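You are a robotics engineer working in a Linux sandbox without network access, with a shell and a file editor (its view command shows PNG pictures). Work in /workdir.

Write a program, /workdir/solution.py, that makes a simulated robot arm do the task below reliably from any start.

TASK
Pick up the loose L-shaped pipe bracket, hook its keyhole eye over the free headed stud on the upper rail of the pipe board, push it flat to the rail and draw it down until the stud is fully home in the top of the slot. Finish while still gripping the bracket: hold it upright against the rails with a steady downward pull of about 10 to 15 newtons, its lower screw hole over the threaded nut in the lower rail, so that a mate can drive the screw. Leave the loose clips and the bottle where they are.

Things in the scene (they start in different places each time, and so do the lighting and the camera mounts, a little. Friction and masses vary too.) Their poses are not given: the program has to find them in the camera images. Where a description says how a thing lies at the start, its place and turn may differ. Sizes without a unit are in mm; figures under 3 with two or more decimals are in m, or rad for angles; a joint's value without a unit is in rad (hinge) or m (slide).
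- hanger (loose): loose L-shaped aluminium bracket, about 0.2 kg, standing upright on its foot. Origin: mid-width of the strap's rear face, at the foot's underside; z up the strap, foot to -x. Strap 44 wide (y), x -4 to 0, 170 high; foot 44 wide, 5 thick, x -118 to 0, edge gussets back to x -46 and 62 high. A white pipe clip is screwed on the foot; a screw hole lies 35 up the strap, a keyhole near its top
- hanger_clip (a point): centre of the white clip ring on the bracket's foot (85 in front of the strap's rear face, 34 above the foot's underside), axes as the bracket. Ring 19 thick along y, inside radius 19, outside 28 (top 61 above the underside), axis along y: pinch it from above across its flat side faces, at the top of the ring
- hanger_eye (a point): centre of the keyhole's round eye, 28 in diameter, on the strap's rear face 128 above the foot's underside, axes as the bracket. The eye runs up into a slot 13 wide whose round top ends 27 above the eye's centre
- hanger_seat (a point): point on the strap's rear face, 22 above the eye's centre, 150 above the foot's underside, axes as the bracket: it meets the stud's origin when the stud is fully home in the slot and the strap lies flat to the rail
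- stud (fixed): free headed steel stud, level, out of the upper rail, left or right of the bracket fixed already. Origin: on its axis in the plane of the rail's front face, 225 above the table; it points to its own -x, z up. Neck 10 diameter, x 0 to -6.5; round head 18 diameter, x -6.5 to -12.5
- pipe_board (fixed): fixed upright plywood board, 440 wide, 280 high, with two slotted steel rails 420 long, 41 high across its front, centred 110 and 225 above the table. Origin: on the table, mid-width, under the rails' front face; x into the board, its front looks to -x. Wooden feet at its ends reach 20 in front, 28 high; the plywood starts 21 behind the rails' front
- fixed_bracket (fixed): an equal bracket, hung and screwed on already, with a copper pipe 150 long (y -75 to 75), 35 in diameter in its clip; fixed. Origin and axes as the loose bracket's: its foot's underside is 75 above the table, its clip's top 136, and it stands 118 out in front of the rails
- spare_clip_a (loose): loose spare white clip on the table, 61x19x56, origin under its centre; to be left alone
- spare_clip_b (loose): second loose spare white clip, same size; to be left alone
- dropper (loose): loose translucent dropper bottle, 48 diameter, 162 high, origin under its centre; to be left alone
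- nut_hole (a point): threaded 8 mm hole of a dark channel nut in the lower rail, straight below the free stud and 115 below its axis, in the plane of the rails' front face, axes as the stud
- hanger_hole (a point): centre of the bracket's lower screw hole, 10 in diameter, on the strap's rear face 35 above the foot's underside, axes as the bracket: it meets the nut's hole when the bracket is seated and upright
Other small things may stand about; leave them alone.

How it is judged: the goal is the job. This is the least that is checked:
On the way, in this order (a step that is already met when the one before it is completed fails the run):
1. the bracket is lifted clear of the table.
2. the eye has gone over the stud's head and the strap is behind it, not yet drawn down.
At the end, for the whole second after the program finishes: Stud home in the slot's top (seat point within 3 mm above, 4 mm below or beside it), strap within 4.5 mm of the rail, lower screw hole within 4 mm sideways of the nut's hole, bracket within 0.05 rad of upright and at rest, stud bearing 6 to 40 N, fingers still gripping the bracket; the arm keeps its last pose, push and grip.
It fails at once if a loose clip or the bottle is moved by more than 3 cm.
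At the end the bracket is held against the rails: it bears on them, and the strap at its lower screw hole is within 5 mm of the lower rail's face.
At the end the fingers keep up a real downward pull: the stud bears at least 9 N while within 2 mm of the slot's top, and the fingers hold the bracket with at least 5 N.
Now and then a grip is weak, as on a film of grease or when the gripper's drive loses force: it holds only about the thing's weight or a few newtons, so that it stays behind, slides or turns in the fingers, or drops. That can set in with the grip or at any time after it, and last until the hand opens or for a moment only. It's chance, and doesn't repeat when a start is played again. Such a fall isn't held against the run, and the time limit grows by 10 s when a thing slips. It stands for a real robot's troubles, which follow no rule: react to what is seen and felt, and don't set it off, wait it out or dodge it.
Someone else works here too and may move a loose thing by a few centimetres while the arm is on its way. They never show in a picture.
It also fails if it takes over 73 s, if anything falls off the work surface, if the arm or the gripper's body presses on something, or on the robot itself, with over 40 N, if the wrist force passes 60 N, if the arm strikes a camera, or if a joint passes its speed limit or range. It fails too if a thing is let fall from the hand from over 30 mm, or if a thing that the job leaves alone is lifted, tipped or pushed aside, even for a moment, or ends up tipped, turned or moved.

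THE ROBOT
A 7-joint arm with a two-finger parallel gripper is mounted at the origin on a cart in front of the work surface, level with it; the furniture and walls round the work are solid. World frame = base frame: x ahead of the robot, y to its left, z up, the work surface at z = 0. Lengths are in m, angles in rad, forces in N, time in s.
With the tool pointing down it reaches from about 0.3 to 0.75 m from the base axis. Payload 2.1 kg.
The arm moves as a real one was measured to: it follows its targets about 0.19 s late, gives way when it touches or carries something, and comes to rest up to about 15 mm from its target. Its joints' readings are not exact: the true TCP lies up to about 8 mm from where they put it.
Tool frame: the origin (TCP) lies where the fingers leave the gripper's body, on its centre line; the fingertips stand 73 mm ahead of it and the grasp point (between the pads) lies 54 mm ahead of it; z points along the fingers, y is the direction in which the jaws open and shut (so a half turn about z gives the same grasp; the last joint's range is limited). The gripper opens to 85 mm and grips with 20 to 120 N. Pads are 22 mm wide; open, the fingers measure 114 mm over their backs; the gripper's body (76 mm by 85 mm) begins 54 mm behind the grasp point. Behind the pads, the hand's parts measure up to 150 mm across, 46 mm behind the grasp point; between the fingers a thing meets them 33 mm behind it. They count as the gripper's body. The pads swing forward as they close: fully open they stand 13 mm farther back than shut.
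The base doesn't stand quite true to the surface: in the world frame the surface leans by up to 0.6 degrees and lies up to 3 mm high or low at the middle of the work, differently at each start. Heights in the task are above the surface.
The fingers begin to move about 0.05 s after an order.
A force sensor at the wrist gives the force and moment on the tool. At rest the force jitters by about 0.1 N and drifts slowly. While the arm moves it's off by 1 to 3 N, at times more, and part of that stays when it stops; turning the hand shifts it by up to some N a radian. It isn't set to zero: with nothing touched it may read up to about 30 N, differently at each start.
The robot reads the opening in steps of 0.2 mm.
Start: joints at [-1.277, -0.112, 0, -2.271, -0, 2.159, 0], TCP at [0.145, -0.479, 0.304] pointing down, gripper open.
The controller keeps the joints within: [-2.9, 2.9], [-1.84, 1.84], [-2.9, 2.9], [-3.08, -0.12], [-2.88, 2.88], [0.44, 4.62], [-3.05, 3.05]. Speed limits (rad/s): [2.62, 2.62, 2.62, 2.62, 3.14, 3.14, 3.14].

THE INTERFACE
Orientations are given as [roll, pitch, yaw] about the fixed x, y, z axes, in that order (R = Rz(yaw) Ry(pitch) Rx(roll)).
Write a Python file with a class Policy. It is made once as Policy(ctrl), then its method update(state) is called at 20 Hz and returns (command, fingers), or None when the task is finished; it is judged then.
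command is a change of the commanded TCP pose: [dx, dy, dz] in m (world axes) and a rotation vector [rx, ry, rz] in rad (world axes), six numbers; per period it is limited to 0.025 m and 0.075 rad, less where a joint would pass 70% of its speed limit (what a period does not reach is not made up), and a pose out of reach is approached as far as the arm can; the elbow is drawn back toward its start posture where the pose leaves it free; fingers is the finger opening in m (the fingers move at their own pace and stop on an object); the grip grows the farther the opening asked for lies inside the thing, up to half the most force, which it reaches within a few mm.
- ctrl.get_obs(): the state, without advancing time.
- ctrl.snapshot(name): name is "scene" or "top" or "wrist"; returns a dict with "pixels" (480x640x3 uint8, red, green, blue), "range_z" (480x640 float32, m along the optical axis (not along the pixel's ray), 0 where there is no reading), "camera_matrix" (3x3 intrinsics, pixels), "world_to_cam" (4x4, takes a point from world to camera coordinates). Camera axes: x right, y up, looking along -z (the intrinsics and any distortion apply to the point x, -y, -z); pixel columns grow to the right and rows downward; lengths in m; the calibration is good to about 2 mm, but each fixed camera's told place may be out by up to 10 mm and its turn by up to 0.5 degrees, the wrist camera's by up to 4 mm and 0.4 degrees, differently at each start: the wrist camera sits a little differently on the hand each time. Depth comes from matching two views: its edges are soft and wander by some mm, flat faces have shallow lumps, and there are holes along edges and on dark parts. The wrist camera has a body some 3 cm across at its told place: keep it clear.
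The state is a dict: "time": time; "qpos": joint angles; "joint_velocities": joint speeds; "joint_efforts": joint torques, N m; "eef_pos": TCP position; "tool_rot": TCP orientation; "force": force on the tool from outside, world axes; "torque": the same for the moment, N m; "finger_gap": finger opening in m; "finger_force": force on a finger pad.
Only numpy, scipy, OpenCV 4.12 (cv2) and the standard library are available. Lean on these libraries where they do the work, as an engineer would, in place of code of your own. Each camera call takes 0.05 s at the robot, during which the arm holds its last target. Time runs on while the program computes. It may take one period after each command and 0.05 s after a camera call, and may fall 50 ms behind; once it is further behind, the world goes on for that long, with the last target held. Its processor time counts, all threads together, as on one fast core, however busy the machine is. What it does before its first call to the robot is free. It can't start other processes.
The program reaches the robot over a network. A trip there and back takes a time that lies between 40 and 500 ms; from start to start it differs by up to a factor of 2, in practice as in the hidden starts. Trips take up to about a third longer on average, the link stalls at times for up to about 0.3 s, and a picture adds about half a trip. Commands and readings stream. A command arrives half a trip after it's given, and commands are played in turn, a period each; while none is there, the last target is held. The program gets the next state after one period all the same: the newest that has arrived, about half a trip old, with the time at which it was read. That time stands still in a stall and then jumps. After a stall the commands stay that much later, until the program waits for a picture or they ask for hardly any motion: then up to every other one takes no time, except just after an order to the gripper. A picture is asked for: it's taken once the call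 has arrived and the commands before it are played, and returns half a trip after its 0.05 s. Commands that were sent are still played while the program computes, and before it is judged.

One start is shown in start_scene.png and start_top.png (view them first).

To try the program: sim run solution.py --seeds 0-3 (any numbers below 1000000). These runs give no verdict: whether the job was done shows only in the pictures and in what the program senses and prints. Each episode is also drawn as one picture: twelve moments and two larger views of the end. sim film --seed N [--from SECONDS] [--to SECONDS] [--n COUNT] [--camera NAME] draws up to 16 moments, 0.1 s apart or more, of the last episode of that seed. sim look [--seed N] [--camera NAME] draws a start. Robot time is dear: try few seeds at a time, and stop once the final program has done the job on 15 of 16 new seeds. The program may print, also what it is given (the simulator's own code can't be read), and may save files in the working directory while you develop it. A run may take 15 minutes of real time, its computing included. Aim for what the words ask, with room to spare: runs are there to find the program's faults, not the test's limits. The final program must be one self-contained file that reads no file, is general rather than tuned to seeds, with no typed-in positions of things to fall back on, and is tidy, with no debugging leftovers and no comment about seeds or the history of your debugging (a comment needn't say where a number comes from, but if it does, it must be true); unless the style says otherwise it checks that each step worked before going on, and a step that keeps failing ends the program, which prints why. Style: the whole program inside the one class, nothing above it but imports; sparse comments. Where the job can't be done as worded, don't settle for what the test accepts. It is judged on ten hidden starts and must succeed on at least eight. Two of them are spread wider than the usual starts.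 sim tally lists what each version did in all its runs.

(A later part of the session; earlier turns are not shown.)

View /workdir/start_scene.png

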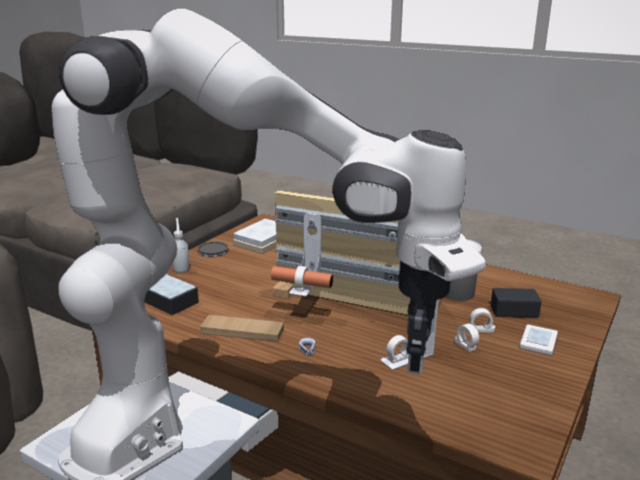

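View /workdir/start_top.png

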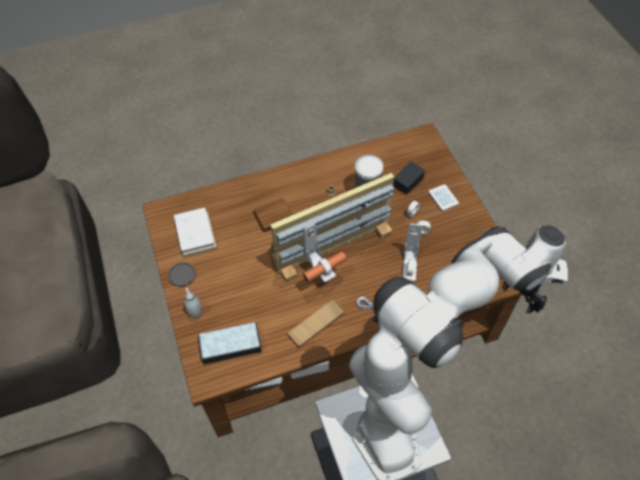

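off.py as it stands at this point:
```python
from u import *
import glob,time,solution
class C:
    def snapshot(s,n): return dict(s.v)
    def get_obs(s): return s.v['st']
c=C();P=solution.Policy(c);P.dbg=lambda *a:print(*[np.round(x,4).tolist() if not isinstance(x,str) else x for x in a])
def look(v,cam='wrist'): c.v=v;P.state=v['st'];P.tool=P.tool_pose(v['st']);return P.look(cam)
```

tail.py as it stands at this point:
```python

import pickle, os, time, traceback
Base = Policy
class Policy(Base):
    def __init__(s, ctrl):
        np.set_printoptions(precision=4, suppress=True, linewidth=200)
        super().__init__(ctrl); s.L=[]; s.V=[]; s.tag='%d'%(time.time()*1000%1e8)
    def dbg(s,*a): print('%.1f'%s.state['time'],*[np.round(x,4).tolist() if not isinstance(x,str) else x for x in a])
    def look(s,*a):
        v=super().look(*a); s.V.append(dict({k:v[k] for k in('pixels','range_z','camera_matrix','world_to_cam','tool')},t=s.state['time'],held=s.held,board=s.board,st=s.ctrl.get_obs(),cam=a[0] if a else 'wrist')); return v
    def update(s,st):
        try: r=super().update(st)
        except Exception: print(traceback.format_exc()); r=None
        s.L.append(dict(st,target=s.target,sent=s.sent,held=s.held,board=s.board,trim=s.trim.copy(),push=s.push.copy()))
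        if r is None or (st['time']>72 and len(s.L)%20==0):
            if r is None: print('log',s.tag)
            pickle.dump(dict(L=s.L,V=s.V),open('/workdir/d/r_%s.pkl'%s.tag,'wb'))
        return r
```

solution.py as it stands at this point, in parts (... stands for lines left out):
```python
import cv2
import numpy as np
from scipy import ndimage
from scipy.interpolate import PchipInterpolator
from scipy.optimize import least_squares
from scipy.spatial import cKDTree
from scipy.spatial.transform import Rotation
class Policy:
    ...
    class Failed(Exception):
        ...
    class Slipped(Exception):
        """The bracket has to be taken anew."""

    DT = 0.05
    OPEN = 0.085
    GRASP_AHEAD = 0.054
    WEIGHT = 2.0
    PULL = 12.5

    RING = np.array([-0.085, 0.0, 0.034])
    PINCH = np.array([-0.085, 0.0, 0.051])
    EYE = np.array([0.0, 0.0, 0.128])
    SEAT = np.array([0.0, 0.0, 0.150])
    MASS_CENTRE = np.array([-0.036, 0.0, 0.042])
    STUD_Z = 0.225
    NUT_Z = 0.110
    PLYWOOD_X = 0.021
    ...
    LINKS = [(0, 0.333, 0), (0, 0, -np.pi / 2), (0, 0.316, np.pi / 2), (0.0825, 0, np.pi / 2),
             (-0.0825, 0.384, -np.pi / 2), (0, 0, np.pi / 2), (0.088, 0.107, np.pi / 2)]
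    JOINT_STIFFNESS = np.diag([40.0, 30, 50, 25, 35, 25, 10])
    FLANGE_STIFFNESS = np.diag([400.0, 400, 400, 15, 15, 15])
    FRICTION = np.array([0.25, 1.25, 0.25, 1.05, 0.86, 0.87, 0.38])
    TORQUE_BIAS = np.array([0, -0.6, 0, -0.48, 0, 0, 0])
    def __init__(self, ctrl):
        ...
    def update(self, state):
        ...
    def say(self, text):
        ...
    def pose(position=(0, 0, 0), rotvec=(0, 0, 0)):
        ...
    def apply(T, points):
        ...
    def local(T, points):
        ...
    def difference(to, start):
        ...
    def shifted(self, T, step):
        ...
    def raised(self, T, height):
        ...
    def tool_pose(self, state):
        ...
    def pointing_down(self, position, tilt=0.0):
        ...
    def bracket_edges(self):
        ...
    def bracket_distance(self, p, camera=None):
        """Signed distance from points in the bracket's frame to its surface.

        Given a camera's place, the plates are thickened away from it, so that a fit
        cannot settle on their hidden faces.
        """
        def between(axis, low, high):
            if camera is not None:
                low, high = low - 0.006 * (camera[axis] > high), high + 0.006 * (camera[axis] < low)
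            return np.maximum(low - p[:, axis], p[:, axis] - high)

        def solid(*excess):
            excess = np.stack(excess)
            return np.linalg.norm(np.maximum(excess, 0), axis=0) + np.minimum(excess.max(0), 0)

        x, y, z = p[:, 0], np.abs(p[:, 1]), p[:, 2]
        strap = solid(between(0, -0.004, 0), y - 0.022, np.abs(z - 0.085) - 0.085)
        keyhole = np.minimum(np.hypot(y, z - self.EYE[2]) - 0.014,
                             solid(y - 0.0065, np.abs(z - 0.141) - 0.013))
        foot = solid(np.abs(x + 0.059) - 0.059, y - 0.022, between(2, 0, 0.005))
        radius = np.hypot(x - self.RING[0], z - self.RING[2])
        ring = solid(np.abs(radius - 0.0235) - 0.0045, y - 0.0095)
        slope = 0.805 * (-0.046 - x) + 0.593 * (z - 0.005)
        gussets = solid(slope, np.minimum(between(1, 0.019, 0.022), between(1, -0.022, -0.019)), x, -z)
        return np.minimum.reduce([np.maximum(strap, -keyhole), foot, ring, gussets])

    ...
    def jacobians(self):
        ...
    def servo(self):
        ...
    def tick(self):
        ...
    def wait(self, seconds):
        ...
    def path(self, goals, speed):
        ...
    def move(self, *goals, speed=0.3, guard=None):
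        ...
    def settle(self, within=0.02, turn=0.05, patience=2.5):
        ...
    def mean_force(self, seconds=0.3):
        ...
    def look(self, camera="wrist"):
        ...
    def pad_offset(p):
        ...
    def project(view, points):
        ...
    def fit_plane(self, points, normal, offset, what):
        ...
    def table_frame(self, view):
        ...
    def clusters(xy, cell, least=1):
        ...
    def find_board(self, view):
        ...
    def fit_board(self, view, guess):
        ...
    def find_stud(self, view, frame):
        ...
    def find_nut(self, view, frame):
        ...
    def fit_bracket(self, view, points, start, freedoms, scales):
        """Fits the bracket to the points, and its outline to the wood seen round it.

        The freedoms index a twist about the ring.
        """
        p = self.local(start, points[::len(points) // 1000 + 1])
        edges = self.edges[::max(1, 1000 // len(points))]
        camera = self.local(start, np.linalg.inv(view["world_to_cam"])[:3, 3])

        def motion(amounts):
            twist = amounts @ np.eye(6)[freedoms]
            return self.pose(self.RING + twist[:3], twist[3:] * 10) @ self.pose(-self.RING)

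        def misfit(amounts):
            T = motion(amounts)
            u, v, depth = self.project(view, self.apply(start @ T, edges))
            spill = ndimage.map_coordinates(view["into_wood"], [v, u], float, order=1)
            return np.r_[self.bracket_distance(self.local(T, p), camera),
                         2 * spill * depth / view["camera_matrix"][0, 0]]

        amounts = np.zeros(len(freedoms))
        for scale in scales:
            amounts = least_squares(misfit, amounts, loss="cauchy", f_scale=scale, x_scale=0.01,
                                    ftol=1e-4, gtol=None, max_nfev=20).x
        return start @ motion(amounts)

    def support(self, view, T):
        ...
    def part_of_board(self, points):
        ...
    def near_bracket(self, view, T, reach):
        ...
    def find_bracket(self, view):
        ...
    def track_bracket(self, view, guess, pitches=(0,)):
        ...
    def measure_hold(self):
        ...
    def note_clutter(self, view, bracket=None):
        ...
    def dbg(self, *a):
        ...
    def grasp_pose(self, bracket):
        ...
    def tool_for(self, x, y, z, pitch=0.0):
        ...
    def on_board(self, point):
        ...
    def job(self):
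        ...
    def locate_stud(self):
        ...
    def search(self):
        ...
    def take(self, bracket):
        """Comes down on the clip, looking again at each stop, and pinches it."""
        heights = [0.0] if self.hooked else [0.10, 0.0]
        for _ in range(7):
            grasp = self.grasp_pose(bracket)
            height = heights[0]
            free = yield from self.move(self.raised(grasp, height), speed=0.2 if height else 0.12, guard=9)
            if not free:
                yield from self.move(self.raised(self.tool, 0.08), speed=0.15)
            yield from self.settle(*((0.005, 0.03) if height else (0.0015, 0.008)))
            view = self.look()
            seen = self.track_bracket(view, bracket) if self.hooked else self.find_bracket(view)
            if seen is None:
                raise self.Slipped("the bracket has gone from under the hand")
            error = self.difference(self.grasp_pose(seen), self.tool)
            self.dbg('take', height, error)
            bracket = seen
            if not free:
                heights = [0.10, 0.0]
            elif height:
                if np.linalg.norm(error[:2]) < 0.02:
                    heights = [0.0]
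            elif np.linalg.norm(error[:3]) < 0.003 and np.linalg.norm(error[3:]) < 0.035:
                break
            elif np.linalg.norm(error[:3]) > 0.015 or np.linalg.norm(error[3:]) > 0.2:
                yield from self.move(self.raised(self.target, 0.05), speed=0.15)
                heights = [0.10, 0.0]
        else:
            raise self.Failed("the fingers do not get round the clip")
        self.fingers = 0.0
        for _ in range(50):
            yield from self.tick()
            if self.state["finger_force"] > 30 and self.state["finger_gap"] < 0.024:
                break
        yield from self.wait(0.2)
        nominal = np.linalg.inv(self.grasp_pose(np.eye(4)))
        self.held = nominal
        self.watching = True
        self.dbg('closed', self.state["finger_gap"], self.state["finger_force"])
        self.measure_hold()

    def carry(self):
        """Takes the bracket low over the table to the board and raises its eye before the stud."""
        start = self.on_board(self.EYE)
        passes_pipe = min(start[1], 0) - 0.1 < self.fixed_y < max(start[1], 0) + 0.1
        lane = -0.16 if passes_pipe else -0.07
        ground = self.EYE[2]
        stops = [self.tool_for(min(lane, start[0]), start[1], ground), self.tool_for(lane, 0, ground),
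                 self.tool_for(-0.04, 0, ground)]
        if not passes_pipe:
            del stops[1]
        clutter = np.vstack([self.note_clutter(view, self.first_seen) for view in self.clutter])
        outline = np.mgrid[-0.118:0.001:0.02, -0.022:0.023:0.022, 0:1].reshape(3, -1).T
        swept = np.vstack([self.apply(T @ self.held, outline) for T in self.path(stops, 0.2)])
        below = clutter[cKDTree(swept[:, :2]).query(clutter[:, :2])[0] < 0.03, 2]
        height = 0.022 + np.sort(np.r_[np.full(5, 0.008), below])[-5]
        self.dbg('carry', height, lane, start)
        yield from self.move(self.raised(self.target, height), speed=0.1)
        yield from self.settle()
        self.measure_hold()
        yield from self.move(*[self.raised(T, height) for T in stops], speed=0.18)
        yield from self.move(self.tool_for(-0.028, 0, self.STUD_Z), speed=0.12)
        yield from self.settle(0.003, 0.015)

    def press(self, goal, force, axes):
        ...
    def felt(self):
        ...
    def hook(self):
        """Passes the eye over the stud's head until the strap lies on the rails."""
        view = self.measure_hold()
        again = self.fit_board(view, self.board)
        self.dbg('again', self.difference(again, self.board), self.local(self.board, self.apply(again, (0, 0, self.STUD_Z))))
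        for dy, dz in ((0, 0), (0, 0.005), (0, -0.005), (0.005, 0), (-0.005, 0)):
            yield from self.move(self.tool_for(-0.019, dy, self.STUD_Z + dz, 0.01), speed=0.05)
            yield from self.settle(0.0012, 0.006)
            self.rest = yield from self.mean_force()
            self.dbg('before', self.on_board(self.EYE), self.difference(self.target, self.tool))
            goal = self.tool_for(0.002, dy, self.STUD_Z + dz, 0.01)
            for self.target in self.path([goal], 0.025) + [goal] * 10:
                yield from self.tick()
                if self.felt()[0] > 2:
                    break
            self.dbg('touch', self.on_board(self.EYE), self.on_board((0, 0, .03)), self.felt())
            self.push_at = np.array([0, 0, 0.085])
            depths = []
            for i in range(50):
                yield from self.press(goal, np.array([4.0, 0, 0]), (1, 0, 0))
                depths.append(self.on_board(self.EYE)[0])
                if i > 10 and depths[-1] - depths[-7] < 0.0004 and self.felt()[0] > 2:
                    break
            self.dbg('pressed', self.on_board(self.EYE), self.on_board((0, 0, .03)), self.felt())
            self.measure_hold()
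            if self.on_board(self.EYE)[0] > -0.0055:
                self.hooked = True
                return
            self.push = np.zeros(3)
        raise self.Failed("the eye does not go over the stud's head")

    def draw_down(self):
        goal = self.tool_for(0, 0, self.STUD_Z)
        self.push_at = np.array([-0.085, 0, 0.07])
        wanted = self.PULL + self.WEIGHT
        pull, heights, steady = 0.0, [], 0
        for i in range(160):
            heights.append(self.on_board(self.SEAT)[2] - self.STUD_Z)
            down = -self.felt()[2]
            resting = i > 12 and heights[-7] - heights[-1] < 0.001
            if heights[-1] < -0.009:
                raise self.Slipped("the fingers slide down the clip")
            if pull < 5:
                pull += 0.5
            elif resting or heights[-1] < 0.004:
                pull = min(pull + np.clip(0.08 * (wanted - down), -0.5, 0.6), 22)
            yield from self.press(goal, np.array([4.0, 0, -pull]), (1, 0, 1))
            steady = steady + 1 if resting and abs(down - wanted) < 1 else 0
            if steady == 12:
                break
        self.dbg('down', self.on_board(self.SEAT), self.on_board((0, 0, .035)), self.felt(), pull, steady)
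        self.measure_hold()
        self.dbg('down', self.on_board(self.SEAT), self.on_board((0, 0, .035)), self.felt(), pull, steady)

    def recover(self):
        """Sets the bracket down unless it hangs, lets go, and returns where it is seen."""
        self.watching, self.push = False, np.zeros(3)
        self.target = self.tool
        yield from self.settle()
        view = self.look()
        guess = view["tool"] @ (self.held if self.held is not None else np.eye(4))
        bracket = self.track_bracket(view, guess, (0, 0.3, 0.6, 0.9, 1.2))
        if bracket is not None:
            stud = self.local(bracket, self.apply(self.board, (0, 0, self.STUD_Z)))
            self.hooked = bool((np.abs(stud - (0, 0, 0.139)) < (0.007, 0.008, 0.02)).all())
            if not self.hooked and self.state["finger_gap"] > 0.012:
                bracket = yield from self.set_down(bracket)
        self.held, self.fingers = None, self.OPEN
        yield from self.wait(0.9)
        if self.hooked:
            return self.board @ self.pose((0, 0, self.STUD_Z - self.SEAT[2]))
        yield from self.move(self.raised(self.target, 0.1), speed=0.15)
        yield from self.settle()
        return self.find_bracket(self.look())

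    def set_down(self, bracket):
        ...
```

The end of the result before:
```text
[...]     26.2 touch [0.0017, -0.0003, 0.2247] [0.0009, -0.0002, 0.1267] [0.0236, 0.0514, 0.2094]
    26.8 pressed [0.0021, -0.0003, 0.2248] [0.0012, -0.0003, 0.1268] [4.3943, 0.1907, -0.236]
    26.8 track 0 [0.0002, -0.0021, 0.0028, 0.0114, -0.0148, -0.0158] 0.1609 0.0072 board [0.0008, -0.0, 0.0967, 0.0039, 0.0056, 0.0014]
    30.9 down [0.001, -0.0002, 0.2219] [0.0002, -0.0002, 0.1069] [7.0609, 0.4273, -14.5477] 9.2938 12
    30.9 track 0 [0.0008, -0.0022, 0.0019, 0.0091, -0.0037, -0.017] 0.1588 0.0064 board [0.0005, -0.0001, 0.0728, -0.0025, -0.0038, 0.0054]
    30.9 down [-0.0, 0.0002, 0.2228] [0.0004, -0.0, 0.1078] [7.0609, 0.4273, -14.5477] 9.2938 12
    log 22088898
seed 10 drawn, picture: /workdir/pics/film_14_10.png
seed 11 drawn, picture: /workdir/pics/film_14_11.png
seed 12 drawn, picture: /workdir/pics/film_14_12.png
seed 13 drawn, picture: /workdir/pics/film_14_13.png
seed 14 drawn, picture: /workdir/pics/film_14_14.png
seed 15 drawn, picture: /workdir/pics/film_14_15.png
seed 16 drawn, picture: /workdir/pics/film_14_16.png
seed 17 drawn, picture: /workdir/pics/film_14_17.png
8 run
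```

```bash
cd /workdir; cat > a8.py <<'E'
from off import *
P.dbg=lambda *a:None
ims=[]
for tag in('22013408','22013540','22013245','22013377','22070600','22073852','22079375','22088898'):
  D=pickle.load(open('d/r_%s.pkl'%tag,'rb'));P.fixed_y=9;P.middle_y=0;P.camera_offset=None;look(D['V'][1])
  v=[v for v in D['V'] if v['held'] is not None][0];P.board=v['board'];w=look(v)
  tb=P.table_frame(w);G=w['tool']@v['held'];l=np.linalg.inv(tb)@G
  T=tb@P.pose((l[0,3],l[1,3],0),(0,0,np.arctan2(l[1,0],l[0,0])))
  for _ in range(2): T=P.fit_bracket(w,P.near_bracket(w,T,.005),T,[0,1,5],(.0015,))
  F=P.track_bracket(w,G)
  print(P.difference(np.linalg.inv(T)@F@P.pose(P.EYE),P.pose(P.EYE)))
  p=P.near_bracket(w,T,.006);r=P.bracket_distance(P.local(T,p),P.local(T,np.linalg.inv(w['world_to_cam'])[:3,3]))
  u,vv,_=P.project(w,p);im=w['pixels'][...,::-1].copy()//2;c=cm(r[None],-.003,.003)[0]
  for a,b,k in zip(u,vv,c): cv2.rectangle(im,(int(a+.5),int(b+.5)),(int(a+1.5),int(b+1.5)),k.tolist(),-1)
  q=P.local(T,p);sv=np.zeros((300,450,3),np.uint8)
  X,Z=np.meshgrid(np.arange(450)/3300-.128,(280-np.arange(300))/3300);sv[(P.bracket_distance(np.c_[X.ravel(),0*X.ravel(),Z.ravel()])<0).reshape(X.shape)]=90
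  sv[np.clip(280-q[:,2]*3300,0,299).astype(int),np.clip((q[:,0]+.128)*3300,0,449).astype(int)]=c
  ims.append(np.vstack([cv2.resize(im[200:460,190:340],None,fx=3,fy=3,interpolation=0),sv]))
cv2.imwrite('m1.png',np.hstack(ims[:4]))
E
python3 a8.py
```

View /workdir/m1.png

```text
[ 0.0016 -0.0002 -0.0025  0.0017  0.0208  0.0004]
[ 0.001   0.0003 -0.002  -0.0035  0.0149 -0.001 ]
[ 0.0012 -0.0004 -0.0017  0.0037  0.0143  0.0008]
[ 0.0005  0.0005 -0.0013 -0.0048  0.0084 -0.0011]
[ 0.0007 -0.0004 -0.0014  0.0035  0.0105  0.0009]
[ 0.0011 -0.0007 -0.002   0.0071  0.0154  0.0019]
[ 0.0009  0.0003 -0.0015 -0.0032  0.0121 -0.001 ]
[ 0.0013  0.0005 -0.002  -0.0052  0.0163 -0.0015]
```

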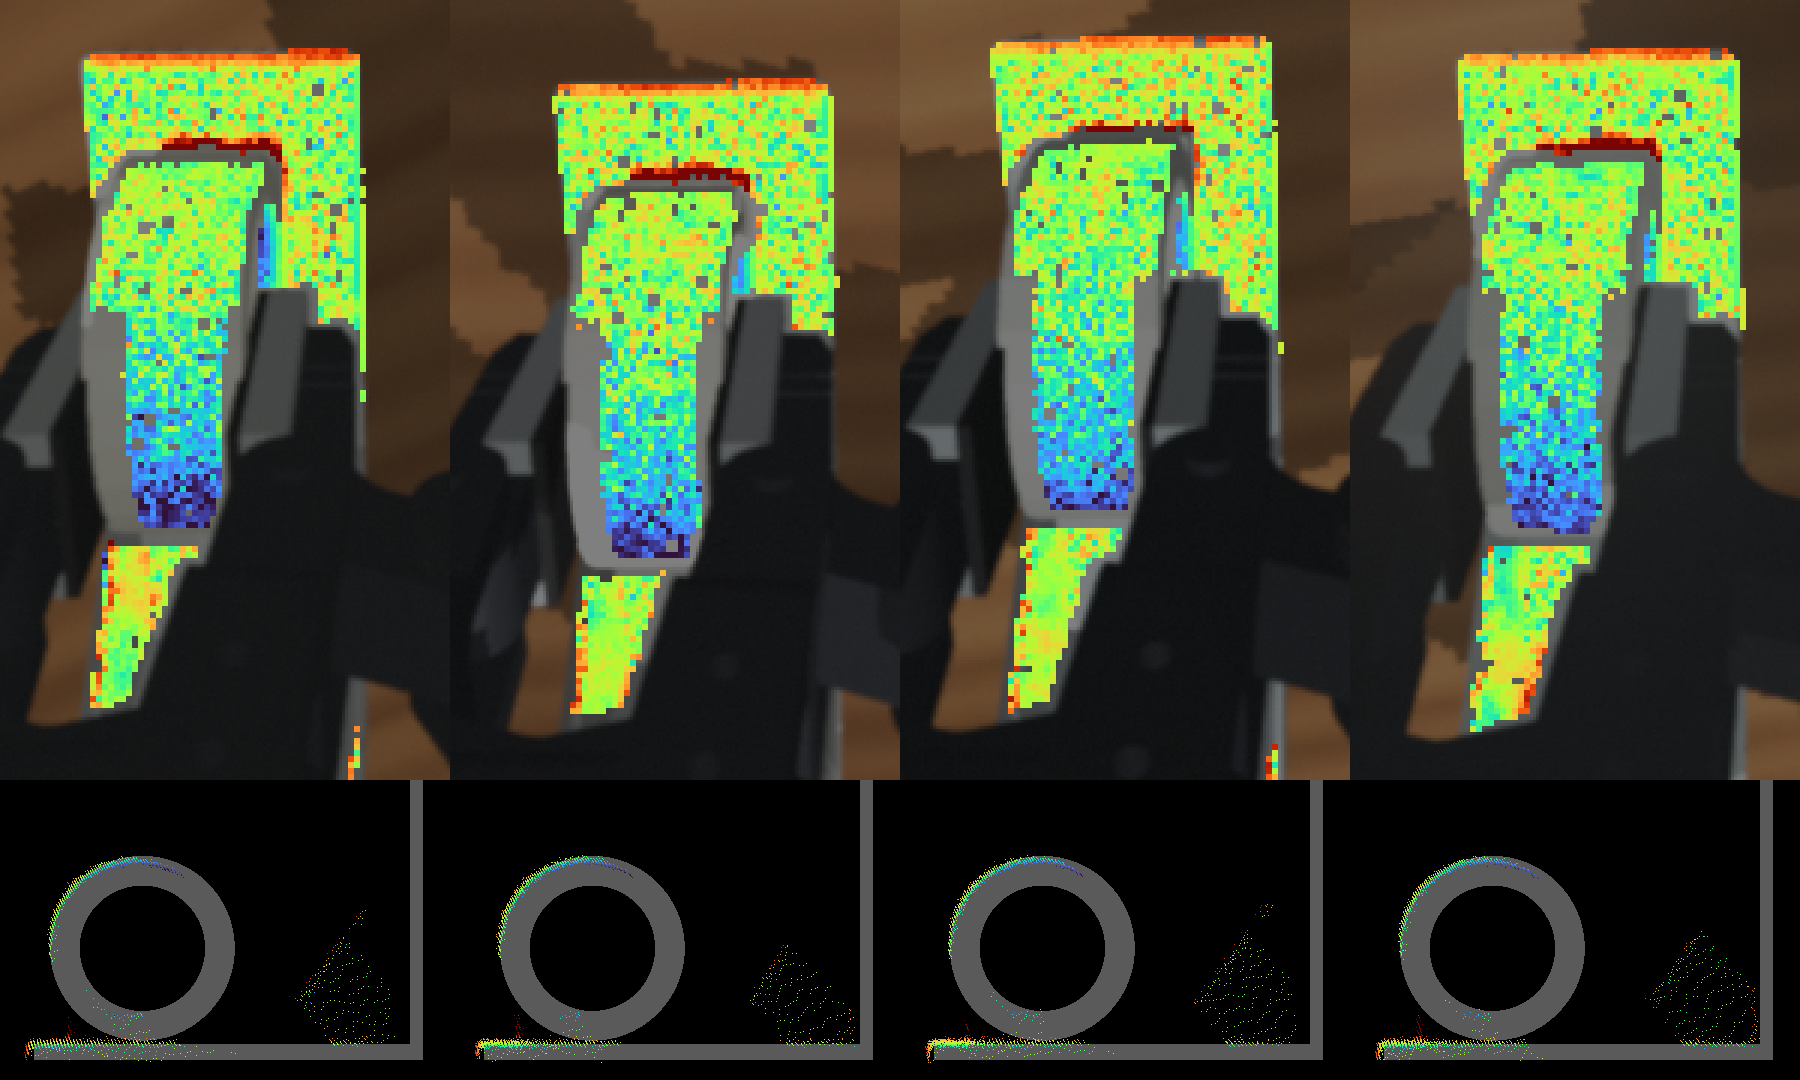

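```bash
cd /workdir; sed -i 's/ring = solid(np.abs(radius - 0.0235) - 0.0045, y - 0.0095)/ring = solid(np.maximum(radius - self.RING_RADIUS, 0.019 - radius), y - 0.0095)/; s/^    PINCH = /    RING_RADIUS = 0.027\n    PINCH = /; s/len(points) \/\/ 1000 + 1/len(points) \/\/ 2500 + 1/; s/max(1, 1000 \/\/ len(points))/max(1, 1500 \/\/ len(points))/' solution.py
for r in 0.027 0.0265 0.026; do sed -i "s/RING_RADIUS = .*/RING_RADIUS = $r/" solution.py; echo $r; python3 a8.py; done
```

```text
0.027
[ 0.0002 -0.0003 -0.0006  0.0031  0.0036  0.0006]
[ 0.0002  0.0001 -0.0005 -0.0014  0.0031 -0.0006]
[ 0.0005 -0.0003 -0.0005  0.0024  0.0052  0.0006]
[ 0.0003  0.0003 -0.0006 -0.0027  0.004  -0.0004]
[ 0.0003 -0.     -0.0005  0.0004  0.0036  0.0002]
[ 0.0006 -0.0005 -0.0009  0.0043  0.0075  0.0008]
[ 0.0002  0.0001 -0.0003 -0.0013  0.0026 -0.0005]
[ 0.0007  0.     -0.0007 -0.0001  0.0069  0.0002]
0.0265
[-0.0002 -0.0004  0.0001  0.0032 -0.0017  0.0005]
[-0.0001  0.0001  0.0001 -0.001  -0.0007 -0.0002]
[-0.      0.0001  0.0002 -0.0005 -0.0008 -0.0001]
[-0.0002  0.0004  0.0001 -0.0041 -0.0013 -0.0012]
[ 0.0001  0.0001 -0.0001 -0.0009  0.0011 -0.0002]
[ 0.0001 -0.0002 -0.0002  0.0023  0.0018  0.0005]
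[ 0.      0.0003  0.0002 -0.0025 -0.0007 -0.0006]
[ 0.0001  0.0005  0.     -0.0045  0.0002 -0.0012]
0.026
[-0.0007 -0.0004  0.0008  0.0031 -0.0074  0.0002]
[-0.0004  0.0001  0.0007 -0.0007 -0.0052 -0.0001]
[-0.0003  0.0001  0.0006 -0.0006 -0.0039 -0.0003]
[-0.0004  0.0005  0.0007 -0.0044 -0.0048 -0.0011]
[-0.      0.0002  0.0003 -0.0022 -0.001  -0.0007]
[-0.0002 -0.0003  0.0004  0.0027 -0.0032  0.0003]
[-0.0004  0.0003  0.0009 -0.0035 -0.0061 -0.0013]
[-0.0004  0.0005  0.0007 -0.005  -0.0047 -0.0013]
```

```bash
cd /workdir; sed -i "s/RING_RADIUS = .*/RING_RADIUS = 0.0265/" solution.py; python3 - <<'E'
s=open('solution.py').read()
a=s.index("        view = self.measure_hold()\n        again");b=s.index("        for dy, dz in ((0, 0)")
s=s[:a]+"        self.measure_hold()\n"+s[b:]
a=s.index("    def draw_down");b=s.index("    def recover")
s=s[:a]+'''    def draw_down(self):
        """Draws the stud home with a firmer pull, so that no friction bears it, then eases off."""
        goal = self.tool_for(0, 0, self.STUD_Z)
        self.push_at = np.array([-0.085, 0, 0.07])
        force, heights = np.array([4.0, 0, -2.0]), []
        for pull, periods in ((self.PULL + 4, 2), (self.PULL, 12)):
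            wanted, steady = np.array([4.5, 0, -pull - self.WEIGHT]), 0
            for _ in range(140):
                heights.append(self.on_board(self.SEAT)[2] - self.STUD_Z)
                if heights[-1] < -0.007:
                    raise self.Slipped("the fingers slide down the clip")
                lack = wanted - self.felt()
                resting = len(heights) > 12 and heights[-7] - heights[-1] < 0.001
                if len(heights) < 8:
                    force[2] -= 0.5
                elif resting or heights[-1] < 0.003:
                    force = np.clip(force + np.clip(0.1 * lack, -0.6, 0.6), (1, 0, -26), (8, 0, 0))
                yield from self.press(goal, force, (1, 0, 1))
                steady = steady + 1 if resting and abs(lack[2]) < 1 else 0
                if steady == periods:
                    break
            else:
                raise self.Slipped("the pull does not hold steady")
        self.measure_hold()
        seat = self.on_board(self.SEAT) - (0, 0, self.STUD_Z)
        hole = self.on_board(self.HOLE) - (0, 0, self.NUT_Z)
        self.dbg('down', seat, hole, self.felt(), force)
        if (np.abs(np.r_[seat, hole]) > 0.0035).any():
            raise self.Slipped("the bracket does not sit home")
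        yield from self.wait(0.3)
        pull = -self.felt()[2] - self.WEIGHT
        if not 10 < pull < 15:
            raise self.Slipped("the pull has given way")
        self.say(f"done: the screw hole is {1000 * abs(hole[1]):.1f} mm beside the nut, pull {pull:.1f} N")

'''+s[b:]
s=s.replace("    SEAT = ","    HOLE = np.array([0.0, 0.0, 0.035])\n    SEAT = ")
s=s.replace("PULL = 12.5","PULL = 12.8")
s=s.replace("(np.abs(stud - (0, 0, 0.139)) < (0.007, 0.008, 0.02)).all()","(np.abs(stud - (0, 0, 0.139)) < (0.005, 0.008, 0.02)).all()")
open('solution.py','w').write(s)
t=open('tail.py').read()
t=t.replace("""        try: r=super().update(st)
""","""        real=st
        if s.weak and INJ[3]=='grease' and st['finger_gap']>.012: st=dict(st,finger_force=58.)
        try: r=super().update(st)
""").replace("        s.L.append(dict(st,","""        if s.t0 is not None and r is not None:
            if s.fingers>.05: s.t0=None
            s.weak=s.t0 is not None and s.t0<st['time']<s.t0+INJ[2]+.5
            if s.weak and st['time']<s.t0+INJ[2]: r=(r[0],INJ[4])
        s.L.append(dict(real,""").replace("s.L=[];","s.L=[]; s.t0=None; s.weak=False; s.armed=True;")
t+='''    def arm(s,n):
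        if INJ and INJ[0]==n and s.armed: s.armed=False; s.t0=s.state['time']+INJ[1]; print('INJECT at %.1f'%s.t0,INJ)
    def carry(s): s.arm('carry'); return super().carry()
    def hook(s): s.arm('hook'); return super().hook()
    def draw_down(s): s.arm('down'); return super().draw_down()
'''
open('tail.py','w').write(t)
E
cat > go.sh <<'E'
(cat solution.py tail.py; echo "INJ=${2:-None}") > dev.py; sim run dev.py --seeds $1
E
sh go.sh 14 "('carry',4,99,'grease',0.0188)"; sh go.sh 13 "('down',2.5,99,'grease',0.0188)" | tail -n +16
```

```text
seed 14: ran (51.34 s, 1.24 s of it while the program computed)
  peaks (forces smoothed over 0.04 s; joint_speed as a share of its limit): {'wrist_N': 18.61, 'joint_speed': 0.31}
  printed:
    5.5 nut 0.8769 -0.004 0.0012
    5.5 board [[0.971, -0.2385, -0.0182, 0.6185], [0.2388, 0.9709, 0.018, 0.1584], [0.0134, -0.0219, 0.9997, 0.0043]] -0.185
    8.4 found [0.539, -0.3267, 0.0076] -0.4175 [0.5745, 0.0039]
    10.8 found [0.5397, -0.3243, 0.0054] -0.4127 [0.5509, 0.0014]
    10.8 take 0.1 [-0.0007, 0.0022, -0.1005, 0.0037, 0.001, 0.0031]
    13.5 found [0.541, -0.321, 0.0051] -0.4044 [0.3097, 0.0]
    13.5 take 0.0 [-0.0, 0.002, -0.0008, 0.0041, 0.0002, 0.0059]
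    14.7 closed 0.0177 58.3831
    14.7 track 0 [-0.0008, -0.0026, 0.0011, 0.0043, -0.0014, -0.0116] 0.1688 0.0 board [-0.1901, -0.4479, -0.0064, -0.0032, 0.0117, -0.6416]
    INJECT at 18.7 ('carry', 4, 99, 'grease', 0.0188)
    14.7 carry 0.0442 -0.16 [-0.1886, -0.448, 0.1216]
    16.4 track 0 [-0.0008, -0.0024, 0.0007, 0.0031, -0.0079, -0.0069] 0.1795 0.0 board [-0.1887, -0.4476, 0.0393, -0.0009, 0.0172, -0.6446]
    25.8 track 0 [-0.0193, -0.0013, 0.0054, 0.0274, -0.1391, 0.0071] 0.1216 0.0203 board [-0.054, -0.001, 0.086, 0.0257, 0.1504, -0.0142]
     25.8 s: starting over: the bracket has moved in the fingers
    26.4 track 0 [-0.0205, -0.0013, 0.0072, 0.024, -0.1569, 0.0069] 0.1269 0.0159 board [-0.0555, -0.001, 0.0839, 0.0219, 0.1687, -0.014]
    26.4 track 0.3 [-0.0335, 0.0001, 0.0244, -0.0308, -0.3452, 0.0163] 0.1534 0.0434 board [-0.0687, -0.0024, 0.0669, -0.0323, 0.3572, -0.0232]
    26.4 track 0.6 [-0.0246, -0.0013, 0.0205, 0.0226, -0.3818, 0.0107] 0.0844 0.0974 board [-0.0598, -0.0011, 0.0707, 0.0214, 0.3936, -0.018]
    26.4 track 0.9 [-0.0244, -0.0013, 0.0201, 0.0236, -0.375, 0.0108] 0.0868 0.0907 board [-0.0596, -0.0011, 0.071, 0.0223, 0.3869, -0.0181]
    26.4 track 1.2 [-0.1124, -0.0015, 0.0182, -0.0019, -1.2249, 0.0081] 0.0941 0.4182 board [-0.1475, -0.0002, 0.074, 0.0, 1.2369, -0.0156]
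    26.4 set down 0.1689 0.0839 [-0.0726, -0.0005, 0.0477]
    31.8 found [0.588, 0.1464, 0.0043] 0.2194 [0.561, 0.0019]
    33.4 found [0.5885, 0.1453, 0.004] 0.2183 [0.5562, 0.0014]
    33.4 take 0.1 [-0.0003, -0.0019, -0.0999, 0.0006, 0.0039, -0.0033]
    35.6 found [0.5872, 0.1481, 0.0036] 0.2227 [0.3063, 0.0]
    35.6 take 0.0 [-0.0018, 0.0021, -0.0002, -0.0002, 0.0019, 0.0035]
    36.9 closed 0.0177 58.5778
    36.9 track 0 [-0.0017, -0.0019, 0.0006, -0.0049, -0.001, -0.0074] 0.1751 0.0 board [-0.0334, -0.0033, -0.0003, -0.0013, -0.0, -0.0145]
    36.9 carry 0.0435 -0.07 [-0.0334, -0.0031, 0.1277]
    38.4 track 0 [-0.0018, -0.0019, 0.0008, -0.0057, -0.0073, -0.0067] 0.1761 0.0 board [-0.0321, -0.0054, 0.0461, -0.0042, 0.0024, -0.0173]
    41.2 track 0 [-0.0022, -0.0019, 0.0012, -0.0012, -0.01, -0.0083] 0.1746 0.0 board [-0.0297, -0.0018, 0.0959, 0.0024, 0.0049, 0.0003]
    42.7 before [-0.0185, -0.0006, 0.2252] [-0.0007, 0.0005, 0.0001, -0.0028, 0.0024, -0.0019]
    44.5 touch [0.0004, -0.0004, 0.2246] [-0.0007, -0.0002, 0.1266] [1.3518, -0.0485, -0.2169]
    45.1 pressed [0.0007, -0.0004, 0.2249] [-0.0003, -0.0002, 0.1269] [5.772, 0.3142, -0.6619]
    45.1 track 0 [-0.0015, -0.0022, 0.0003, 0.0053, 0.0028, -0.0093] 0.179 0.0 board [-0.0, 0.0001, 0.0978, 0.008, -0.0023, 0.0022]
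    49.4 track 0 [-0.0004, -0.0019, -0.0013, -0.0019, 0.0208, -0.0079] 0.1751 0.0 board [-0.0003, 0.0005, 0.0744, -0.0047, -0.0131, -0.0002]
    49.4 down [-0.0022, 0.0012, -0.0006] [-0.0007, 0.0007, -0.0006] [4.5262, -0.0507, -14.6604] [1.0, 0.0, -9.9044]
     49.9 s: done: the screw hole is 0.7 mm beside the nut, pull 12.7 N
    log 22247217
seed 14 drawn, picture: /workdir/pics/film_15_14.png
1 run
    21.4 before [-0.019, -0.0002, 0.2244] [-0.0, 0.0004, 0.0007, 0.0006, 0.001, -0.0024]
    23.1 touch [-0.0, 0.001, 0.2251] [-0.0009, 0.0008, 0.1271] [-0.3136, -0.3549, 0.4979]
    24.2 pressed [0.0017, -0.0, 0.2249] [0.0007, -0.0002, 0.1269] [4.5344, 0.0928, 0.2156]
    24.2 track 0 [-0.0001, -0.0016, 0.0005, 0.0076, 0.0033, -0.0142] 0.1727 0.0 board [0.0006, -0.0, 0.0976, 0.0009, -0.0033, 0.0024]
    INJECT at 26.7 ('down', 2.5, 99, 'grease', 0.0188)
    29.2 track 0 [0.0008, -0.0016, -0.0021, 0.009, 0.0231, -0.0133] 0.1751 0.0 board [0.0005, 0.0008, 0.0749, 0.0017, -0.0159, 0.001]
    29.2 down [-0.0018, 0.0006, -0.0001] [-0.0, 0.0007, -0.0001] [5.3348, -0.8203, -14.1053] [1.0, 0.0, -8.9852]
     29.9 s: done: the screw hole is 0.7 mm beside the nut, pull 12.0 N
    log 22315492
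seed 13 drawn, picture: /workdir/pics/film_16_13.png
1 run
```

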